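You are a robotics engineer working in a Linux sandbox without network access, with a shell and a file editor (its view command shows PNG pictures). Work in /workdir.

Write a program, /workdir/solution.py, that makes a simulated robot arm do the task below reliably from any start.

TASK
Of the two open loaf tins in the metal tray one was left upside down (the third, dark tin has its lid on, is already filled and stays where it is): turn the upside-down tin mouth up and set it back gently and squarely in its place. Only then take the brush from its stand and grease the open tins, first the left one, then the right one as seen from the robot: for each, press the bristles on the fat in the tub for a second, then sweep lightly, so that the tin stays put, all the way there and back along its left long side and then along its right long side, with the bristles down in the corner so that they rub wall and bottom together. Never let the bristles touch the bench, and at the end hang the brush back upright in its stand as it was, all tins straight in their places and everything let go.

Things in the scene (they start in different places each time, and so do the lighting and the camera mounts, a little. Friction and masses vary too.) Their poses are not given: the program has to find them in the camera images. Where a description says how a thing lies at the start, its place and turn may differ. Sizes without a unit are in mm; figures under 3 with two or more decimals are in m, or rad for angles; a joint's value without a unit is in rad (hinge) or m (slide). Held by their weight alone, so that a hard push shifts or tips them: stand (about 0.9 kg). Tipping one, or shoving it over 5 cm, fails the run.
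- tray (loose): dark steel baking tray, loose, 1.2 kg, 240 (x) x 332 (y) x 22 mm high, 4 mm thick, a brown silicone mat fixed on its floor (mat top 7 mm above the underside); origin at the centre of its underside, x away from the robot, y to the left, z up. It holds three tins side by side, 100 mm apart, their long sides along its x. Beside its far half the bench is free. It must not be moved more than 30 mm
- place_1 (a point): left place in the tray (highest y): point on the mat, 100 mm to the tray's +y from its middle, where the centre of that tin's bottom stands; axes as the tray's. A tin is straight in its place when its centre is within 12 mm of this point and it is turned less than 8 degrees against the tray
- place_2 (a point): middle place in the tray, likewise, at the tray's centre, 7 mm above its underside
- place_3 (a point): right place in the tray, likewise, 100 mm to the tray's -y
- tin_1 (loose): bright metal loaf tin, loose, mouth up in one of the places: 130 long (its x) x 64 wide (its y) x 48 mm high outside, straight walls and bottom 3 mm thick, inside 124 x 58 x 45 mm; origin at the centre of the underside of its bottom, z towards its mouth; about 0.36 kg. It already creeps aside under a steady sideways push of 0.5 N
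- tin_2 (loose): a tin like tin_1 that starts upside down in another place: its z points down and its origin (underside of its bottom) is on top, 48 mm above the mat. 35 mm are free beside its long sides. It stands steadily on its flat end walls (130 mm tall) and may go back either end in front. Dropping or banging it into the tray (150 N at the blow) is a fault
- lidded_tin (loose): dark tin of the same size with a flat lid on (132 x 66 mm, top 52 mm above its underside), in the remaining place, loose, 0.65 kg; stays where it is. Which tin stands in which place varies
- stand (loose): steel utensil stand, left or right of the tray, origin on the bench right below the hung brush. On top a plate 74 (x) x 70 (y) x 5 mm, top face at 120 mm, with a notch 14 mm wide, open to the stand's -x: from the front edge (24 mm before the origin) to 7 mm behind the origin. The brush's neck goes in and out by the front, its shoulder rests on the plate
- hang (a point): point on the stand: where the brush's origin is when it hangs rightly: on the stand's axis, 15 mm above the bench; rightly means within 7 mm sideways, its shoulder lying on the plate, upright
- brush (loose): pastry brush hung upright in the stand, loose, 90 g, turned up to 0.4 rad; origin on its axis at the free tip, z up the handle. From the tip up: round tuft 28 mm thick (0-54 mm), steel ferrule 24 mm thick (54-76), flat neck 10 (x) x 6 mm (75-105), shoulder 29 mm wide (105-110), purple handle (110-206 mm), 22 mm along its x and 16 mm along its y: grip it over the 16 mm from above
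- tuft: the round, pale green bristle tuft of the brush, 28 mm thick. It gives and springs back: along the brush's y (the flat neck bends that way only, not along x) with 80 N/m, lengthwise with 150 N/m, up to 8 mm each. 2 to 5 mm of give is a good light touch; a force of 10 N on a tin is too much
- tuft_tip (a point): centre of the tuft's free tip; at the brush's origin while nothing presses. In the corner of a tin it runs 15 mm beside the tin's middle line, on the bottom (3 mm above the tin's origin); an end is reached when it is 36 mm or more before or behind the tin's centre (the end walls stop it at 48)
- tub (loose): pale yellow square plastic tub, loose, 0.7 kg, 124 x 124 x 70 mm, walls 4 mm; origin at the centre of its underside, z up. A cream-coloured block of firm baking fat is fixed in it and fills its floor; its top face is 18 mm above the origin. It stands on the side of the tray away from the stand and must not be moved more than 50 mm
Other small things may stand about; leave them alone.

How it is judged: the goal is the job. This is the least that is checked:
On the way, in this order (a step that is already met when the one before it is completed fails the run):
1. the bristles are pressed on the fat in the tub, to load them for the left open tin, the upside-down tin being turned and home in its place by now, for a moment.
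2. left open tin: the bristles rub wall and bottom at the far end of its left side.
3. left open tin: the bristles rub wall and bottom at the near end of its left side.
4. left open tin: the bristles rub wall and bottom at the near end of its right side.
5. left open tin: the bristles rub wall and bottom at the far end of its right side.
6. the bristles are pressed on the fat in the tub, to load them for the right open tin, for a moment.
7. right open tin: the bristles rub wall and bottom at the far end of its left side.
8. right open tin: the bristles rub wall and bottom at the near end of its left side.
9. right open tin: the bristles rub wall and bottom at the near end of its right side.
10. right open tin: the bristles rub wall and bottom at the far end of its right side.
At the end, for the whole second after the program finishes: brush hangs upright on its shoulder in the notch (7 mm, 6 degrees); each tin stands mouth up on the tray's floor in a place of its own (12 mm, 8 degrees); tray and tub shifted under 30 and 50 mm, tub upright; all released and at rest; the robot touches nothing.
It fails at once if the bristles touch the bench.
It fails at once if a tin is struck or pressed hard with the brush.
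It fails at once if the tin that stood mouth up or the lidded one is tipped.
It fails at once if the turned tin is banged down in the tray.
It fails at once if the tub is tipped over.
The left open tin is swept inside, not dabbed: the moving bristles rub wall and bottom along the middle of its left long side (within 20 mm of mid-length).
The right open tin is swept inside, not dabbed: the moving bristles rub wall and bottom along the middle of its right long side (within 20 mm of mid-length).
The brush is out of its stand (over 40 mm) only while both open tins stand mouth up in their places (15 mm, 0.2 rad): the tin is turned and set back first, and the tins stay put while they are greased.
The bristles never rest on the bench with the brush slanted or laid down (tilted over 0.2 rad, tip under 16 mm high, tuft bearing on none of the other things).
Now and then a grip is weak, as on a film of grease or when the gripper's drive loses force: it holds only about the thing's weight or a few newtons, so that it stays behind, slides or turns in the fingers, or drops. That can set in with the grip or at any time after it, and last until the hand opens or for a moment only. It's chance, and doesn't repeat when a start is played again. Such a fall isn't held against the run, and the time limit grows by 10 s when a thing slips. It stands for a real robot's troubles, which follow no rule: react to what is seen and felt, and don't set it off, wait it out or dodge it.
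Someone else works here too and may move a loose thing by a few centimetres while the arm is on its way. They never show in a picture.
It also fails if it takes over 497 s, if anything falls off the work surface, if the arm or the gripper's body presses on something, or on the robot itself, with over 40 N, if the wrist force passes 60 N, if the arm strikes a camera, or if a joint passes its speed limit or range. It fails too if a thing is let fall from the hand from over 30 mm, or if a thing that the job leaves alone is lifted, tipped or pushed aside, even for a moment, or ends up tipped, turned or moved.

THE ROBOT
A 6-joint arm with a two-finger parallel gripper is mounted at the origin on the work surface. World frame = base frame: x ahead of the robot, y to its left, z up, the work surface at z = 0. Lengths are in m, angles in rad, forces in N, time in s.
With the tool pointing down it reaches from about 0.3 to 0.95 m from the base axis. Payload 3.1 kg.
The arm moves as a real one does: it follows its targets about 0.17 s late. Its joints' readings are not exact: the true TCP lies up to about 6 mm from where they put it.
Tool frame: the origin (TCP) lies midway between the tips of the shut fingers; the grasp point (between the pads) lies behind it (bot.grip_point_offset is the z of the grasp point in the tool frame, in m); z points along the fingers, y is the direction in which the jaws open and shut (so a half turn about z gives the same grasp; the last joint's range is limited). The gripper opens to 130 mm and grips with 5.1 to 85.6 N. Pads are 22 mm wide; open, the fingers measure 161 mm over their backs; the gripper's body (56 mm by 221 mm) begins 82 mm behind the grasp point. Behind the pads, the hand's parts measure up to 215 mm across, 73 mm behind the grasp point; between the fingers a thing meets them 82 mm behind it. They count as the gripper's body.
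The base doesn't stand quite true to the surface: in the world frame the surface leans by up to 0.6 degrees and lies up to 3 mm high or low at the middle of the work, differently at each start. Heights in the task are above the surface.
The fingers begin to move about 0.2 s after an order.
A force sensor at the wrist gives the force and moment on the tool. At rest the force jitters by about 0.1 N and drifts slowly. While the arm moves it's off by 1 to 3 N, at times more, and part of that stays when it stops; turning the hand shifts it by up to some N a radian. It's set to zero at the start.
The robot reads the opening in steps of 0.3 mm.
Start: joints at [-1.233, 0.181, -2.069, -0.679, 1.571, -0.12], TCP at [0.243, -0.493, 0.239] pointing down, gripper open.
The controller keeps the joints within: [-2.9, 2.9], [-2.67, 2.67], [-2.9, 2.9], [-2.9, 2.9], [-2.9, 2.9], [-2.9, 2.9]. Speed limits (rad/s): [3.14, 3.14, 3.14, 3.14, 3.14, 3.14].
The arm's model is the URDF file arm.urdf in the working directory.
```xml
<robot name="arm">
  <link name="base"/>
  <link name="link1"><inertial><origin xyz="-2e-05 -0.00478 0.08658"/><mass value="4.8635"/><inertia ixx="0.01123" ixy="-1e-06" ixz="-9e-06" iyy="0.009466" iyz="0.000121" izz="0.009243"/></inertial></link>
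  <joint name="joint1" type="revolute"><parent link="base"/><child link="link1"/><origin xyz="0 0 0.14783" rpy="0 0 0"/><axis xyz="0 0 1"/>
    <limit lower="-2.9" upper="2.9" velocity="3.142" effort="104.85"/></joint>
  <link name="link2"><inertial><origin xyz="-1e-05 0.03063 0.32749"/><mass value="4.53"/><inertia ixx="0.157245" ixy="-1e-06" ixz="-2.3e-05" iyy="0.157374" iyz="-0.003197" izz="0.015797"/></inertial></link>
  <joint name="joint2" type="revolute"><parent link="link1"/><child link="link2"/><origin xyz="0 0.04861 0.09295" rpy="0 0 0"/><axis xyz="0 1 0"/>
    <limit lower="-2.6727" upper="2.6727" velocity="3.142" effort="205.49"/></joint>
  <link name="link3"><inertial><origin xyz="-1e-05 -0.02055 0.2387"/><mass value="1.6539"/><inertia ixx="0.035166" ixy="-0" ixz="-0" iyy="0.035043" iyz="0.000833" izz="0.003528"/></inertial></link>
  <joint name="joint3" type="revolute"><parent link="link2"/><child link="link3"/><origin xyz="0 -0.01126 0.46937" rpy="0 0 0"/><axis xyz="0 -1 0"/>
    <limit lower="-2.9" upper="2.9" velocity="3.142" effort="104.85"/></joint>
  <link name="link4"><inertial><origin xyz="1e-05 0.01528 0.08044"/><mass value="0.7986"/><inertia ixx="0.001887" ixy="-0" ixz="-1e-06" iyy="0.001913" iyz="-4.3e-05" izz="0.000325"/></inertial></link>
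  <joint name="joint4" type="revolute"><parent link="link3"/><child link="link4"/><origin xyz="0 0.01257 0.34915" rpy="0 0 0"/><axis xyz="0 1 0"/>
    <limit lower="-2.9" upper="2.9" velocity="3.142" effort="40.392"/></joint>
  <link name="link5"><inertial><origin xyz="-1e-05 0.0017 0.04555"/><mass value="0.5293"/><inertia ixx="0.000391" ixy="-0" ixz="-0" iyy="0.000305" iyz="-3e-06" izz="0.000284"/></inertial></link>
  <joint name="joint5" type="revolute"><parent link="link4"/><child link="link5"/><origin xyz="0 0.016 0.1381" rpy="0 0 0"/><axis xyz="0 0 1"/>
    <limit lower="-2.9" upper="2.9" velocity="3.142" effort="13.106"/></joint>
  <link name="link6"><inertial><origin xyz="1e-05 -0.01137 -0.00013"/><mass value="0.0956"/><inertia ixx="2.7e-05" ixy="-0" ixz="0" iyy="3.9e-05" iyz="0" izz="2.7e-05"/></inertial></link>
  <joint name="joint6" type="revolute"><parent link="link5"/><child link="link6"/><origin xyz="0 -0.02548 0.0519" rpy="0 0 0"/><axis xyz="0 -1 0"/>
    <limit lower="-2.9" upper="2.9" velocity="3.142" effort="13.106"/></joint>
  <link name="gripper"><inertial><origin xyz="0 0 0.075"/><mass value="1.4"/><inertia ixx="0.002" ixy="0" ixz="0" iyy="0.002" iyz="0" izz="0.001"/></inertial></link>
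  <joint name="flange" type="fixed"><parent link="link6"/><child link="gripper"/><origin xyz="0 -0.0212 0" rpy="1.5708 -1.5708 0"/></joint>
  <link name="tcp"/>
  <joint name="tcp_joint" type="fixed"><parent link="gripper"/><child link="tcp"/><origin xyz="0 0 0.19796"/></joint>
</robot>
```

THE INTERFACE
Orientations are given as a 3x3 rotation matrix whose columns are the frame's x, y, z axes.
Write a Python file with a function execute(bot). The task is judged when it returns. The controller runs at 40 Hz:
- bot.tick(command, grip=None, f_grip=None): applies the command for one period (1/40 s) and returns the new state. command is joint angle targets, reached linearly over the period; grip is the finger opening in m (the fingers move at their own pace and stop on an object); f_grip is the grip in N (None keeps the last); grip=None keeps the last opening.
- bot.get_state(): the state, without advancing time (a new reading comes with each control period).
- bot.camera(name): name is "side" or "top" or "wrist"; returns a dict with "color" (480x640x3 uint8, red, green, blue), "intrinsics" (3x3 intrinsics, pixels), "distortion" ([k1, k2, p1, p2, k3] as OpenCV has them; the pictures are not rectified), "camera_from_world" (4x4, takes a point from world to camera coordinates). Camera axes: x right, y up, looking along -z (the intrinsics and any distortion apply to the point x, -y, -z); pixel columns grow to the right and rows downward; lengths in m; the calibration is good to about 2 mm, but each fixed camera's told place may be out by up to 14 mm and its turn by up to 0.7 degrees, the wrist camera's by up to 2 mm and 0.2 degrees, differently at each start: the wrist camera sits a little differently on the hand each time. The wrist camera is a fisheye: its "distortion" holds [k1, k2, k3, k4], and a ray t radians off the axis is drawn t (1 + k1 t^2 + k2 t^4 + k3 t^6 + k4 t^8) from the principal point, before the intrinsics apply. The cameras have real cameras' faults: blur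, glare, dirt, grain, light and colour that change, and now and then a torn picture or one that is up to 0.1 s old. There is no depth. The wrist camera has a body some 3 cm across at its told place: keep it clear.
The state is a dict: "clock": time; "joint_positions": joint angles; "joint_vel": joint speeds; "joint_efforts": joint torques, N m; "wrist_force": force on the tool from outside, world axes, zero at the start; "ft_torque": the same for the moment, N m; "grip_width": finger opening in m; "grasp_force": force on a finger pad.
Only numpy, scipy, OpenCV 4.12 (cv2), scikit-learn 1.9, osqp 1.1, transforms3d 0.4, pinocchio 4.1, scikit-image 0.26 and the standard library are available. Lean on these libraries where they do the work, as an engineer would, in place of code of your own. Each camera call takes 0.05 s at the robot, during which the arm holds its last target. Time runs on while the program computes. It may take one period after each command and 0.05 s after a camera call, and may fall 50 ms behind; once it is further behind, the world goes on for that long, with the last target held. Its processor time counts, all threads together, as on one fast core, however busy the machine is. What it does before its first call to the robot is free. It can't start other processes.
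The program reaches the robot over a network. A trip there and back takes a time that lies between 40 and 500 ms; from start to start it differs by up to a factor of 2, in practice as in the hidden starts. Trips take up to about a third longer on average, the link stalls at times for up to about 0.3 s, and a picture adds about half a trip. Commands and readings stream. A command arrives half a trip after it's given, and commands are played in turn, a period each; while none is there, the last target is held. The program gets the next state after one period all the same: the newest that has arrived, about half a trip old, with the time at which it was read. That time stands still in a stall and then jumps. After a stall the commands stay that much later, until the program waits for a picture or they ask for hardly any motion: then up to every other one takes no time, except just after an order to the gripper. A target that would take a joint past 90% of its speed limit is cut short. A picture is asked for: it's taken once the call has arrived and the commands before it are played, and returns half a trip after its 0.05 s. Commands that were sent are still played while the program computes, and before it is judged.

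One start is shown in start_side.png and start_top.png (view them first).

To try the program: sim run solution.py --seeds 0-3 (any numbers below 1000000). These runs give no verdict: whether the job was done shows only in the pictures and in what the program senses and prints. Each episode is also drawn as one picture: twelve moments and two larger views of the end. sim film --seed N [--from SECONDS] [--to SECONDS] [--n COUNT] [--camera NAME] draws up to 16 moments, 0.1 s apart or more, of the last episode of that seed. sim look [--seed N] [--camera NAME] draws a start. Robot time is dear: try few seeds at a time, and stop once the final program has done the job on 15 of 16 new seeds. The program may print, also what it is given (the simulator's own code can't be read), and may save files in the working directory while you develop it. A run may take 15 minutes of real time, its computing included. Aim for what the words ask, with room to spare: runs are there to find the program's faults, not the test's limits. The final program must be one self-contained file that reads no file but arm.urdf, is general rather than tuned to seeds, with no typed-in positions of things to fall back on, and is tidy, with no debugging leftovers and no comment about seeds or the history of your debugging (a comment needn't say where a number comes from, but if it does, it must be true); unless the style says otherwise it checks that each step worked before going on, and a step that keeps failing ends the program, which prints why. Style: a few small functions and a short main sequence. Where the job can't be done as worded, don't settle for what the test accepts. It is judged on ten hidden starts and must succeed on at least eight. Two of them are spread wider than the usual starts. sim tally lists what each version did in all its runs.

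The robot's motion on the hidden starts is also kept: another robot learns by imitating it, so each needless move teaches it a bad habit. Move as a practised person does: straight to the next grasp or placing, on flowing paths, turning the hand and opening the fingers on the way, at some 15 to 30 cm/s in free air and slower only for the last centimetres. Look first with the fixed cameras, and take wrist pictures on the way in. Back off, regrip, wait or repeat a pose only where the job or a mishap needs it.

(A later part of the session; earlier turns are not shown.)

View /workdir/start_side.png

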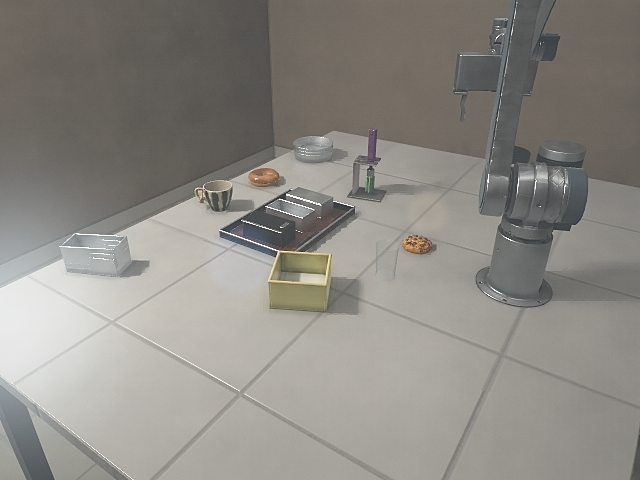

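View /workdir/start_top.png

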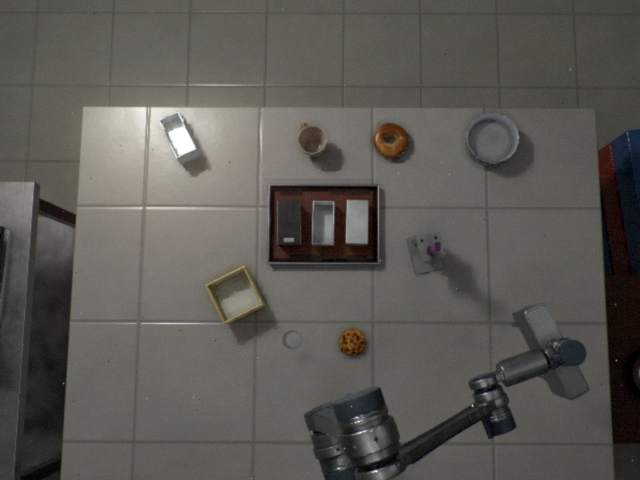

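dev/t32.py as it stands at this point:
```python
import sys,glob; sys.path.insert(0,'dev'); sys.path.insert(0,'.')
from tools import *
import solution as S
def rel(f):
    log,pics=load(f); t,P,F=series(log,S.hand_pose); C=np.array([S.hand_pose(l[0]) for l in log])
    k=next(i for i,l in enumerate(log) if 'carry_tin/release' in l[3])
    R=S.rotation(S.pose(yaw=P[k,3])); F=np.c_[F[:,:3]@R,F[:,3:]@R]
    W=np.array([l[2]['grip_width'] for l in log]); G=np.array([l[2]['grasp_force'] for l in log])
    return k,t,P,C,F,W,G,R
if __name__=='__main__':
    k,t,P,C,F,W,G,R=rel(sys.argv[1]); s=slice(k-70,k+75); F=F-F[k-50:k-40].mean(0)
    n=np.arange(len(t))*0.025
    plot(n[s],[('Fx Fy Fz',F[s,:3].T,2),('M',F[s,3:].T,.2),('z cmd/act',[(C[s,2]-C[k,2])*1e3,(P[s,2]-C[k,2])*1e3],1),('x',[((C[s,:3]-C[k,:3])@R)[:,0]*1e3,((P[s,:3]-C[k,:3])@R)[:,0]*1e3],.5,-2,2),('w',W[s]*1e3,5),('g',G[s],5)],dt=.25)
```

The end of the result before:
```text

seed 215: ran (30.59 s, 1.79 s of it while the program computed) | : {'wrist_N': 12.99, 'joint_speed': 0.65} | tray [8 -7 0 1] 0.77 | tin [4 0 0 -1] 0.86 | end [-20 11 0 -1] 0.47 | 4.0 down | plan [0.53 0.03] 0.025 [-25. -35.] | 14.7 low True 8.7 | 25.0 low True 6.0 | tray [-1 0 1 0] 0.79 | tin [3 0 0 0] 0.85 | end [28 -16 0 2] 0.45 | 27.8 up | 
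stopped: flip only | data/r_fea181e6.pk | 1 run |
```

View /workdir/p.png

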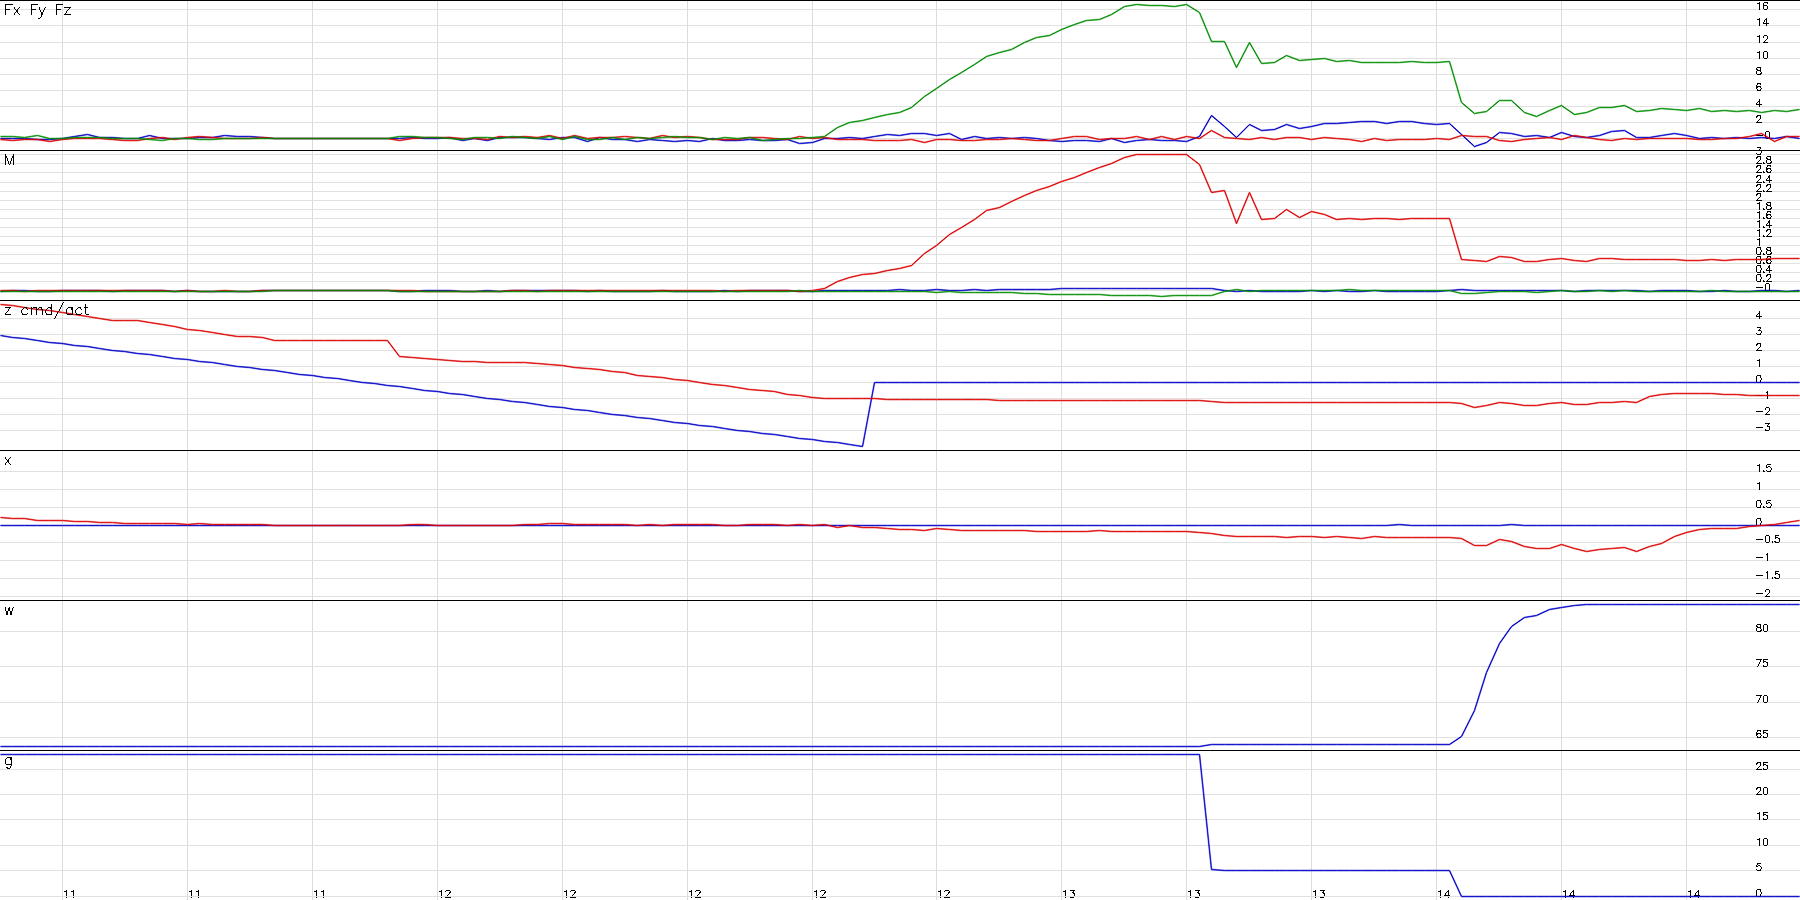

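```bash
cd /workdir && sim film --seed 215 --from 14.6 --to 16.1 --n 16 --camera side; python3 - <<'E'
import cv2,glob,os,numpy as np
fs=sorted(glob.glob('pics/part_*_215.png'),key=os.path.getmtime)[-2:]
rows=[]
for f,idx in zip(fs,[(0,1,2,3),(0,3,8,11)]):
    im=cv2.imread(f)
    rows.append(np.hstack([cv2.resize(im[i//4*225+90:i//4*225+135,i%4*300+115:i%4*300+160],None,fx=10,fy=10,interpolation=cv2.INTER_CUBIC) for i in idx]))
cv2.imwrite('m.png',np.vstack(rows))
E
cat > dev/t33.py <<'E'
from t32 import *
for f in sorted(glob.glob(sys.argv[1])):
    try: k,t,P,C,F,W,G,R=rel(f)
    except StopIteration: continue
    o=k+np.argmax(W[k:]>W[k]+0.0009)
    after=np.median(F[o+4:o+14],0); pk=(F[k:o,2]-after[2]).max()
    print(f[5:-3],'peak',pk.round(1),'before open',(np.median(F[o-5:o-1],0)-after).round(2),'ticks',o-k,'dz',((P[o-2,2]-C[o-2,2])*1e3).round(1))
E
python3 dev/t33.py 'data/[ghkr]_*.pk'
```

View /workdir/m.png

```text
picture: /workdir/pics/part_6_215.png
g_fe9f5fa0 peak 10.4 before open [ 4.78  0.59 10.23  0.23  1.79 -0.12] ticks 29 dz -0.9
g_fea4a3e4 peak 12.4 before open [ 1.15 -0.3  12.16  0.36  2.16  0.06] ticks 31 dz -0.6
g_fea64957 peak 14.5 before open [ 1.84 -2.53 14.26 -0.16  2.5   0.38] ticks 29 dz -0.6
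g_fea8c84d peak 7.4 before open [ 1.35  0.61  7.3  -0.17  1.22 -0.07] ticks 21 dz -0.4
g_feabf41d peak 8.4 before open [ 1.23 -0.07  8.3   0.02  1.37  0.02] ticks 23 dz -0.5
g_fead95d6 peak 13.0 before open [ 1.81  0.66 12.5  -0.38  2.3  -0.17] ticks 34 dz -0.5
h_fe9f5fa0 peak 12.8 before open [ 1.69 -0.46  0.89  0.05  0.1   0.08] ticks 53 dz -0.7
h_fea1a692 peak 11.0 before open [ 1.2  -0.18  7.28  0.06  1.24  0.01] ticks 48 dz -0.6
h_fea8c84d peak 7.0 before open [ 2.92 -0.34  3.01  0.02  0.36 -0.01] ticks 47 dz -0.6
h_fea9346b peak 14.1 before open [ 0.78 -0.63  1.15  0.01  0.17  0.06] ticks 51 dz -0.8
h_fea9fa68 peak 9.8 before open [ 0.55  0.45 -0.37  0.01 -0.06 -0.03] ticks 53 dz -0.7
h_feaeb951 peak 10.7 before open [ 2.56  1.27  4.85  0.12  0.76 -0.29] ticks 52 dz -0.6
k_fea1fd32 peak 9.4 before open [ 1.14  0.41 -0.79  0.04 -0.31 -0.08] ticks 50 dz -1.1
k_fea2b770 peak 11.6 before open [ 2.32 -1.01  6.67 -0.15  0.99  0.27] ticks 53 dz -1.2
k_fea7984a peak 8.5 before open [ 0.4   0.36 -1.97  0.04 -0.51 -0.08] ticks 47 dz -1.0
k_feaa3756 peak 10.9 before open [ 2.3  -0.62  0.64  0.02 -0.04  0.11] ticks 53 dz -1.3
r_fea181e6 peak 13.1 before open [ 1.67 -0.07  5.79 -0.01  0.89  0.03] ticks 47 dz -1.2
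```

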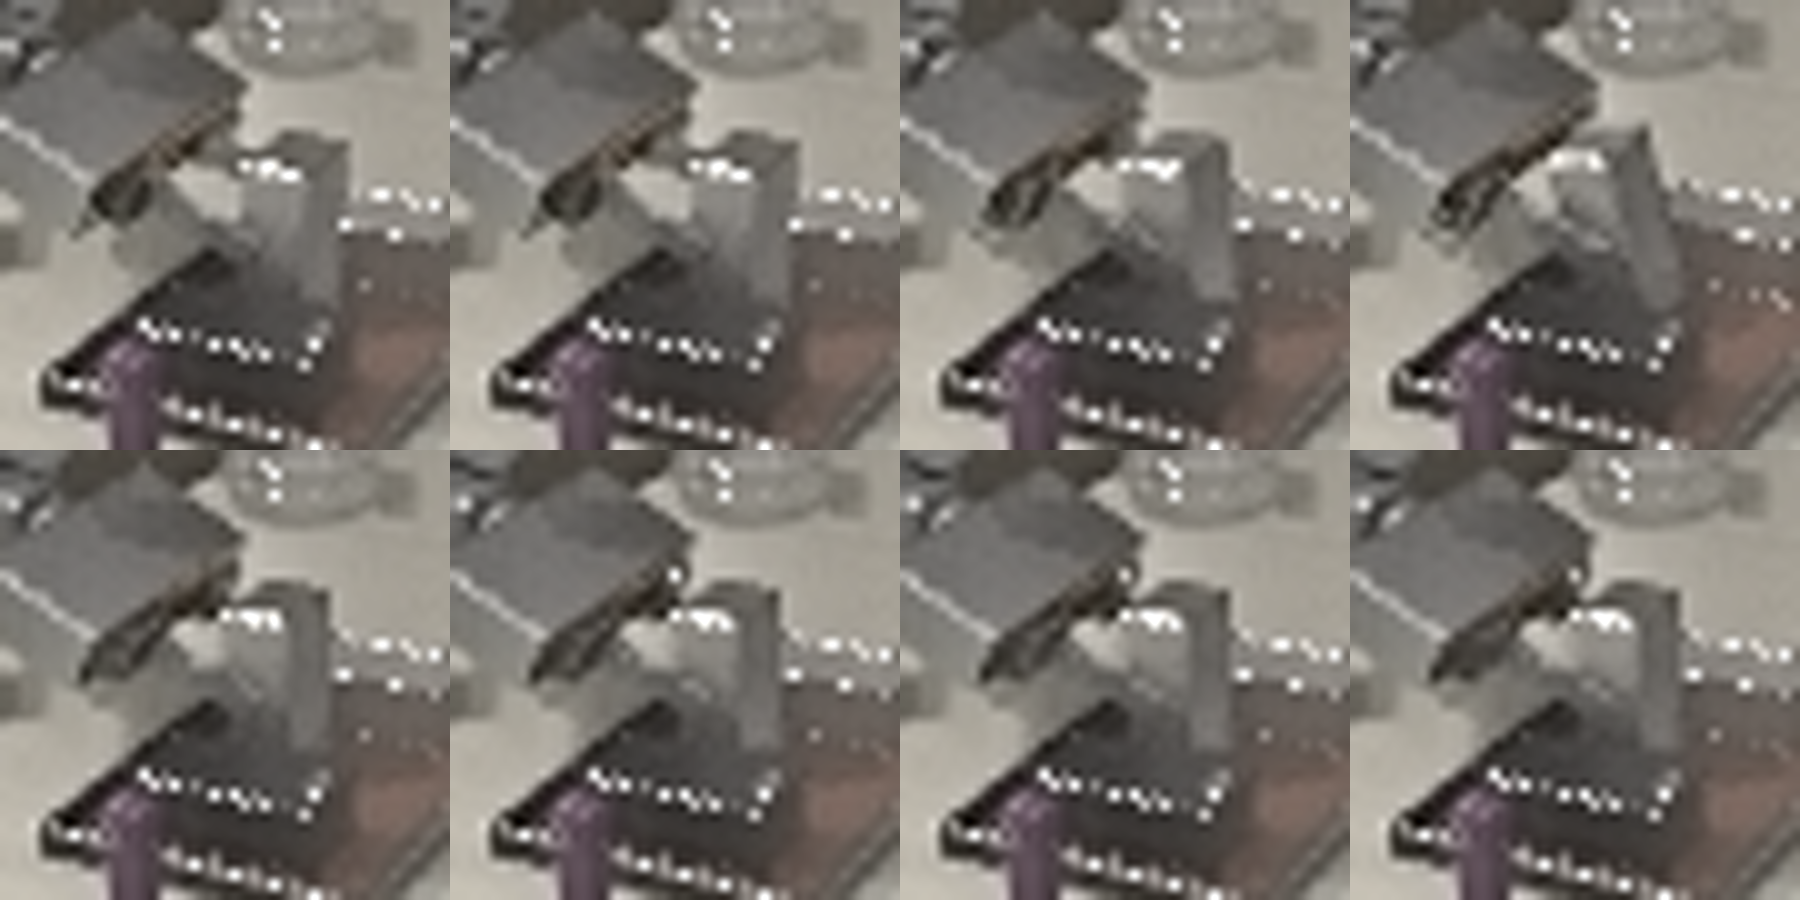

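```bash
cd /workdir && grep -hE "^seed.*ran|peaks|shift|fall" log_w2.txt | head -30; sim tally | tail -3; python3 - <<'E'
import cv2,glob,numpy as np
T=[]
for s in range(200,215):
    im=cv2.imread(glob.glob(f'pics/film_8[08]_{s}.png')[0])
    a=cv2.resize(im[675+110:675+260,130:470],None,fx=1.8,fy=1.8,interpolation=cv2.INTER_CUBIC); cv2.putText(a,str(s),(4,18),0,.6,(0,255,255),2); T.append(a)
cv2.imwrite('m.png',np.vstack([np.hstack(T[i:i+3]) for i in range(0,15,3)]))
T=[]
for s in range(200,215):
    im=cv2.imread(glob.glob(f'pics/film_8[08]_{s}.png')[0])
    a=cv2.resize(im[675+140:675+300,600+190:600+410],None,fx=1.7,fy=1.7,interpolation=cv2.INTER_CUBIC); cv2.putText(a,str(s),(4,18),0,.6,(0,255,255),2); T.append(a)
cv2.imwrite('p.png',np.vstack([np.hstack(T[i:i+5]) for i in range(0,15,5)]))
E
```

View /workdir/m.png

View /workdir/p.png

View /workdir/pics/film_88_212.png

```text
seed 208: ran (111.19 s, 2.16 s of it while the program computed)
  peaks (forces smoothed over 0.04 s; joint_speed as a share of its limit): {'wrist_N': 12.58, 'joint_speed': 0.58}
seed 209: ran (120.19 s, 2.25 s of it while the program computed)
  peaks (forces smoothed over 0.04 s; joint_speed as a share of its limit): {'wrist_N': 15.47, 'joint_speed': 0.58}
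seed 210: ran (109.03 s, 2.15 s of it while the program computed)
  peaks (forces smoothed over 0.04 s; joint_speed as a share of its limit): {'wrist_N': 17.43, 'joint_speed': 0.65}
seed 211: ran (115.92 s, 2.12 s of it while the program computed)
  peaks (forces smoothed over 0.04 s; joint_speed as a share of its limit): {'wrist_N': 10.51, 'joint_speed': 0.63}
seed 212: ran (125.27 s, 3.11 s of it while the program computed)
  peaks (forces smoothed over 0.04 s; joint_speed as a share of its limit): {'wrist_N': 22.03, 'joint_speed': 0.62}
seed 213: ran (117.71 s, 2.82 s of it while the program computed)
  peaks (forces smoothed over 0.04 s; joint_speed as a share of its limit): {'wrist_N': 10.68, 'joint_speed': 0.56}
seed 214: ran (128.07 s, 2.24 s of it while the program computed)
  peaks (forces smoothed over 0.04 s; joint_speed as a share of its limit): {'wrist_N': 10.43, 'joint_speed': 0.59}
seed 215: ran (23.09 s, 1.9 s of it while the program computed)
  peaks (forces smoothed over 0.04 s; joint_speed as a share of its limit): {'wrist_N': 8.5, 'joint_speed': 0.65}
version 15, try.py: 4 runs, on seeds 100,104,109,113; peak wrist force 16 N, highest fall 0 mm, largest shift of a thing to be left alone 0 mm
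version 16, solution.py as it stands: 16 runs, on seeds 200-215; peak wrist force 22 N, highest fall 14 mm, largest shift of a thing to be left alone 1 mm
version 17, try.py: 1 runs, on seeds 215; peak wrist force 13 N, highest fall 0 mm, largest shift of a thing to be left alone 0 mm
```

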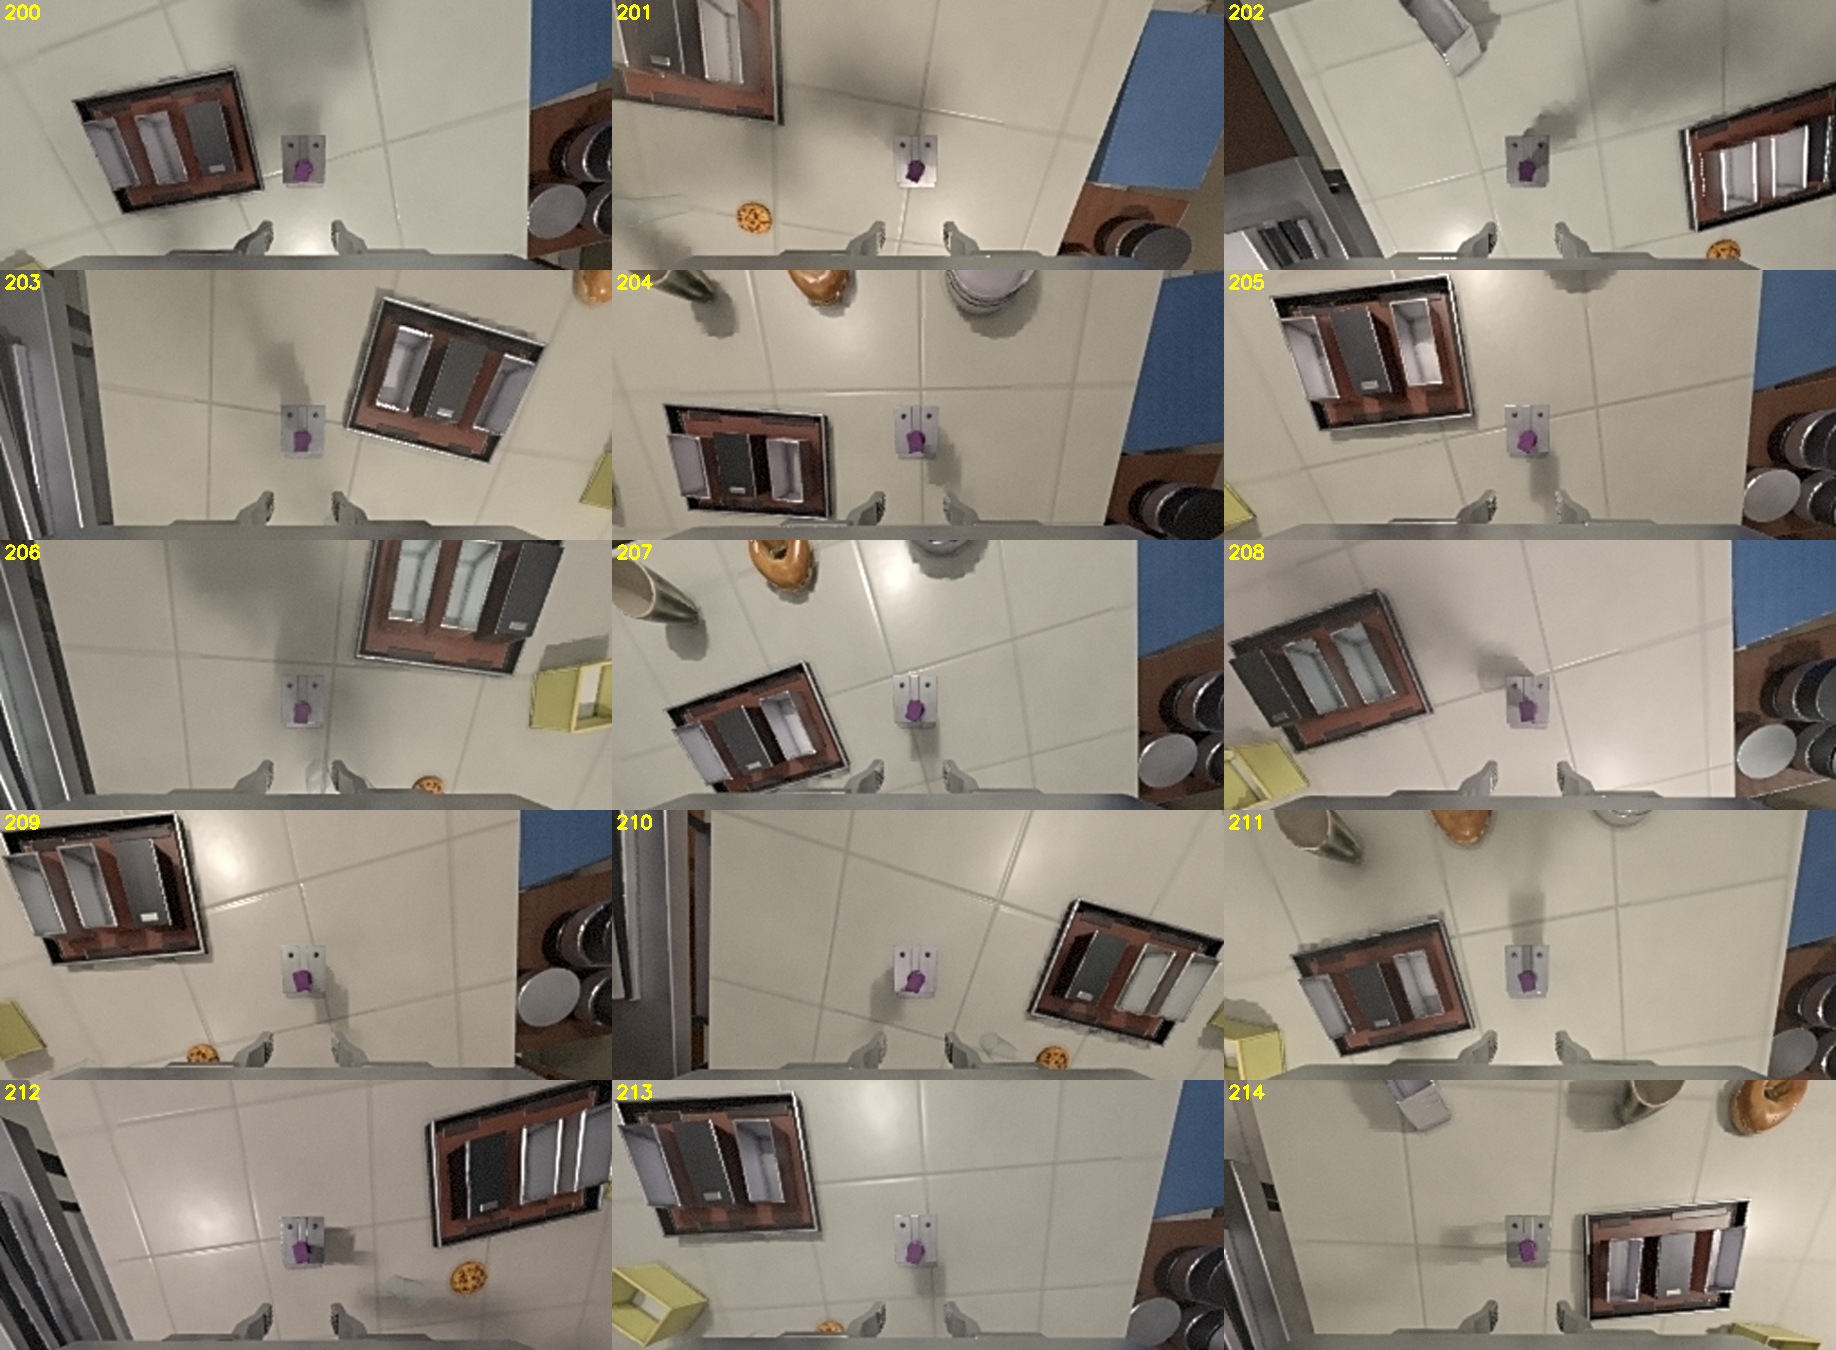

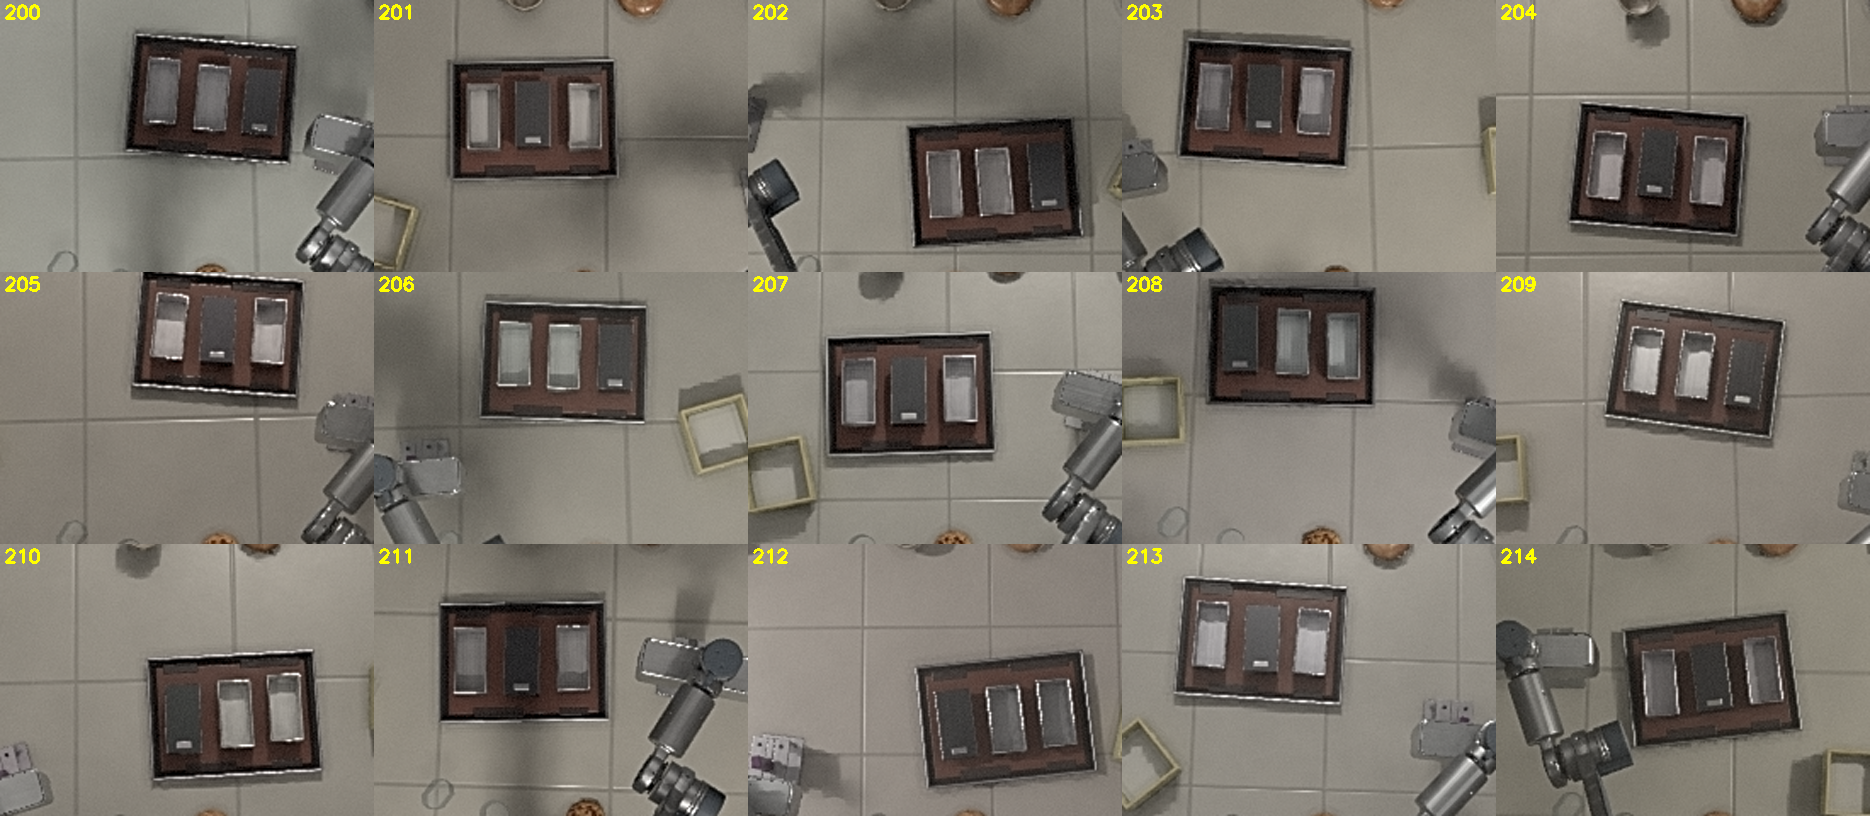

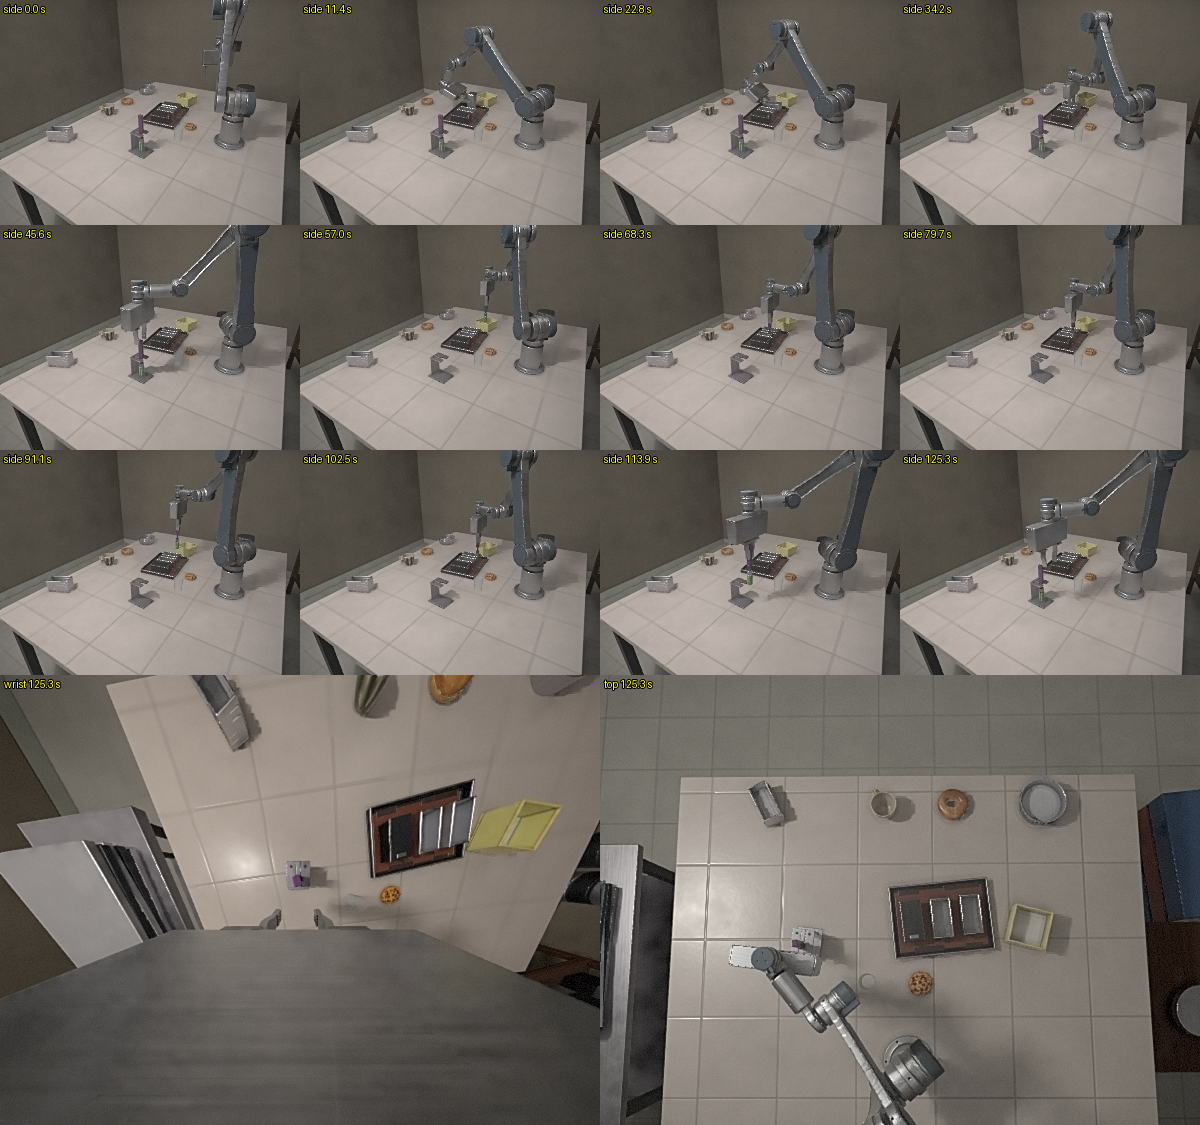

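```bash
cd /workdir && sim film --seed 212 --from 4 --to 41 --n 16 --camera side >/dev/null; sim film --seed 212 --from 26 --to 41 --n 16 --camera wrist > /dev/null; python3 - <<'E'
import cv2,glob,os,numpy as np
fs=sorted(glob.glob('pics/part_*_212.png'),key=os.path.getmtime)[-2:]
out=[]
for f,(y,x) in zip(fs,[(65,120),(65,105)]):
    im=cv2.imread(f)
    T=[cv2.resize(im[i//4*225+y:i//4*225+y+70,i%4*300+x:i%4*300+x+90],None,fx=3.4,fy=3.4,interpolation=cv2.INTER_CUBIC) for i in range(16)]; T+=[T[0]*0]*2
    out+=[np.hstack(T[i:i+6]) for i in range(0,18,6)]
cv2.imwrite('m.png',np.vstack(out))
E
grep -nE "seed|debug|TODO|print\(" solution.py; wc -l solution.py; sim tally | grep "as it stands"
```

View /workdir/m.png

```text
612:            print(f"tin: {why}; looking again")
793:    print(f"swept the {'left' if side > 0 else 'right'} side: give {1000 * np.median(gives):.1f} mm, drag {drag:.2f} N")
847:    print("brush: the fingers got no hold on it; gripping again")
878:        print("brush: it met the stand; backing out")
899:        print(f"brush: {why}; hanging it up to grip it afresh")
935:        print("done: both tins are greased and in their places, and the brush hangs in its stand")
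937:        print(f"stopped: {why}")
937 solution.py
version 16, solution.py as it stands: 16 runs, on seeds 200-215; peak wrist force 22 N, highest fall 14 mm, largest shift of a thing to be left alone 1 mm
```

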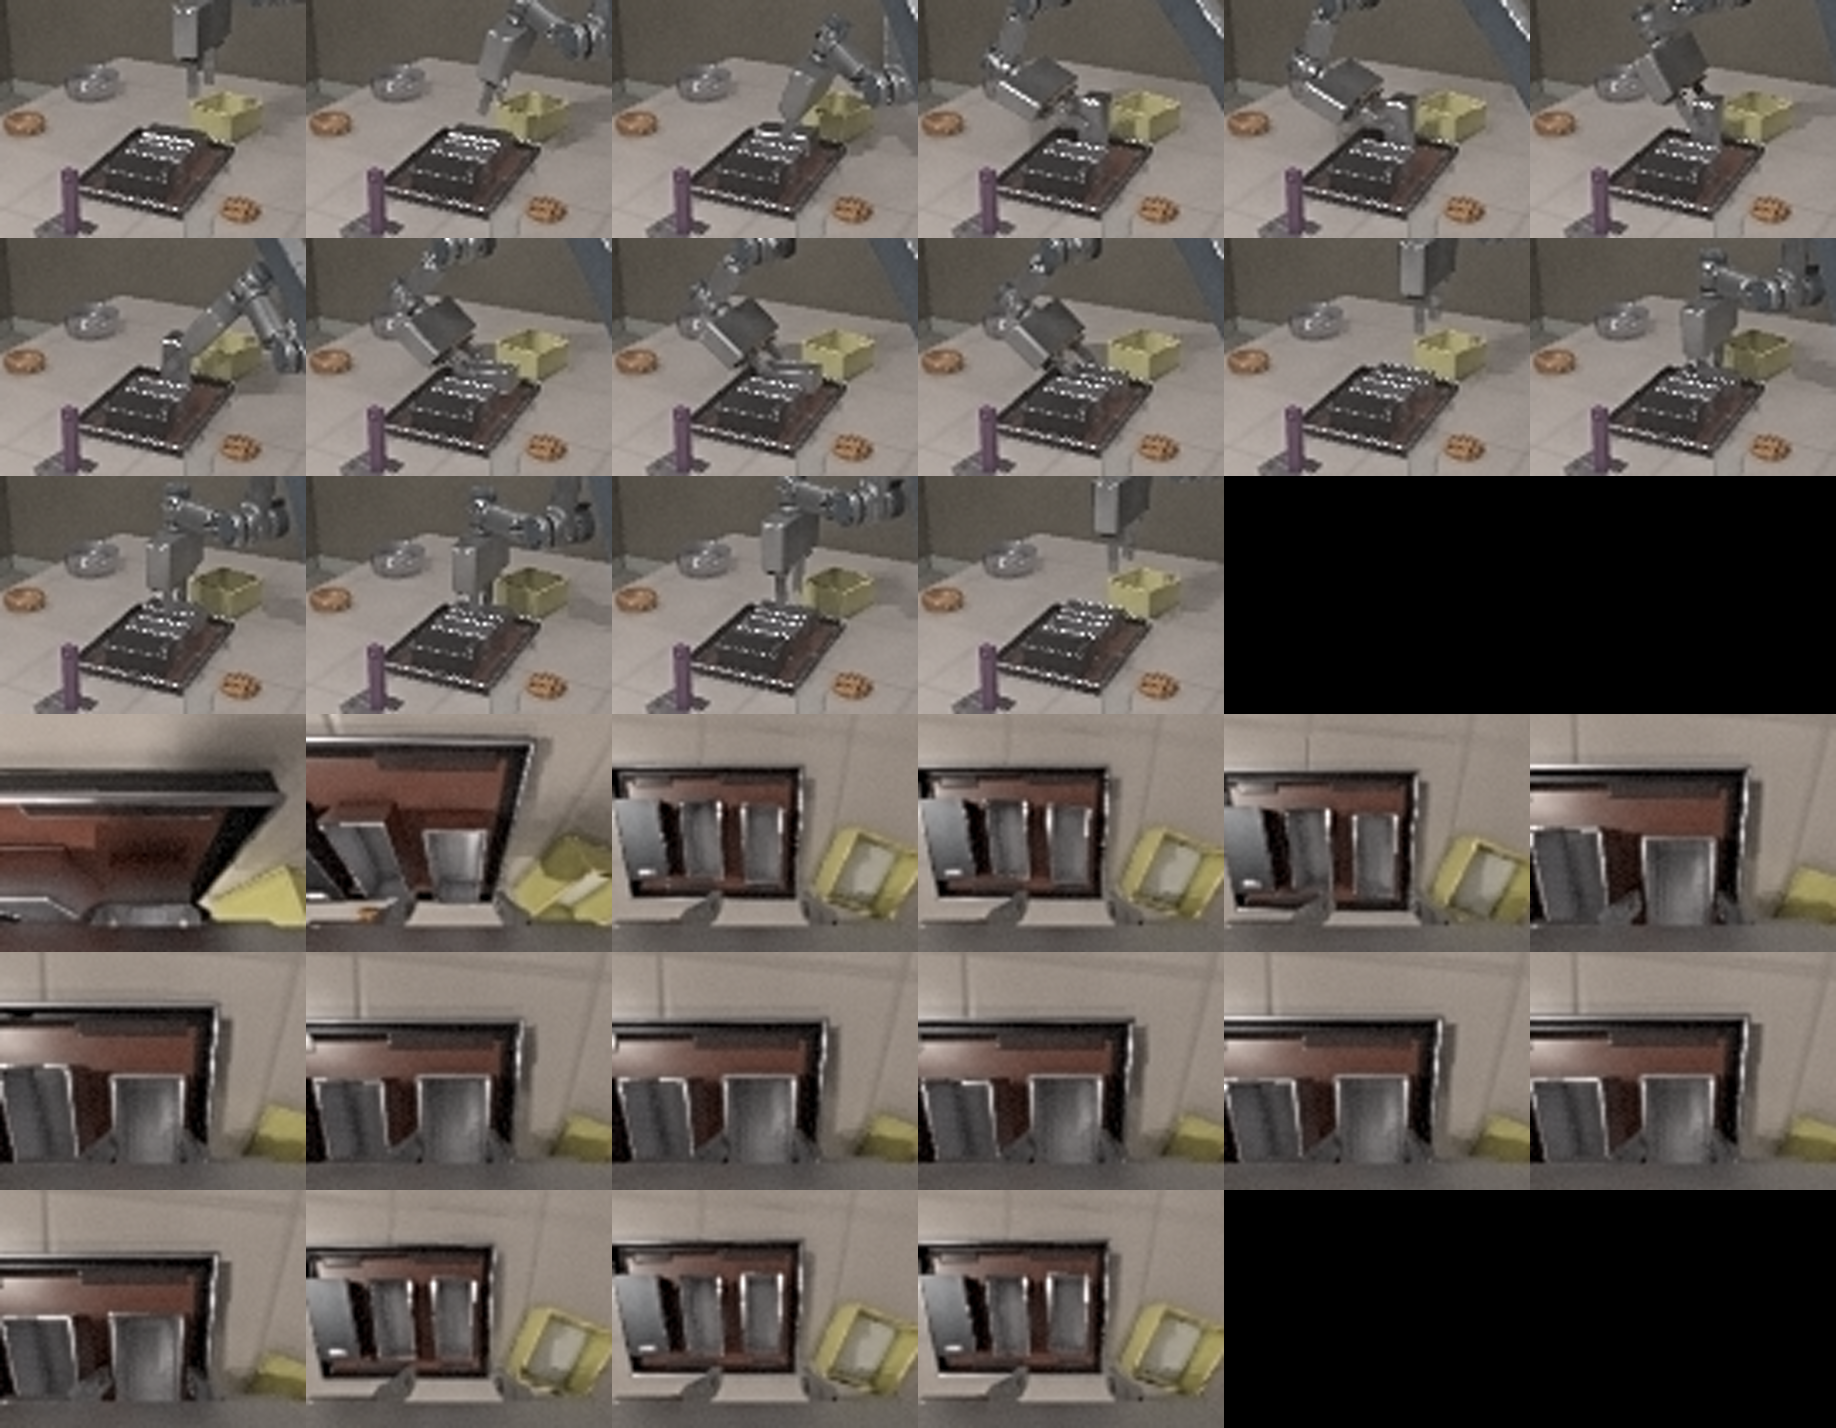

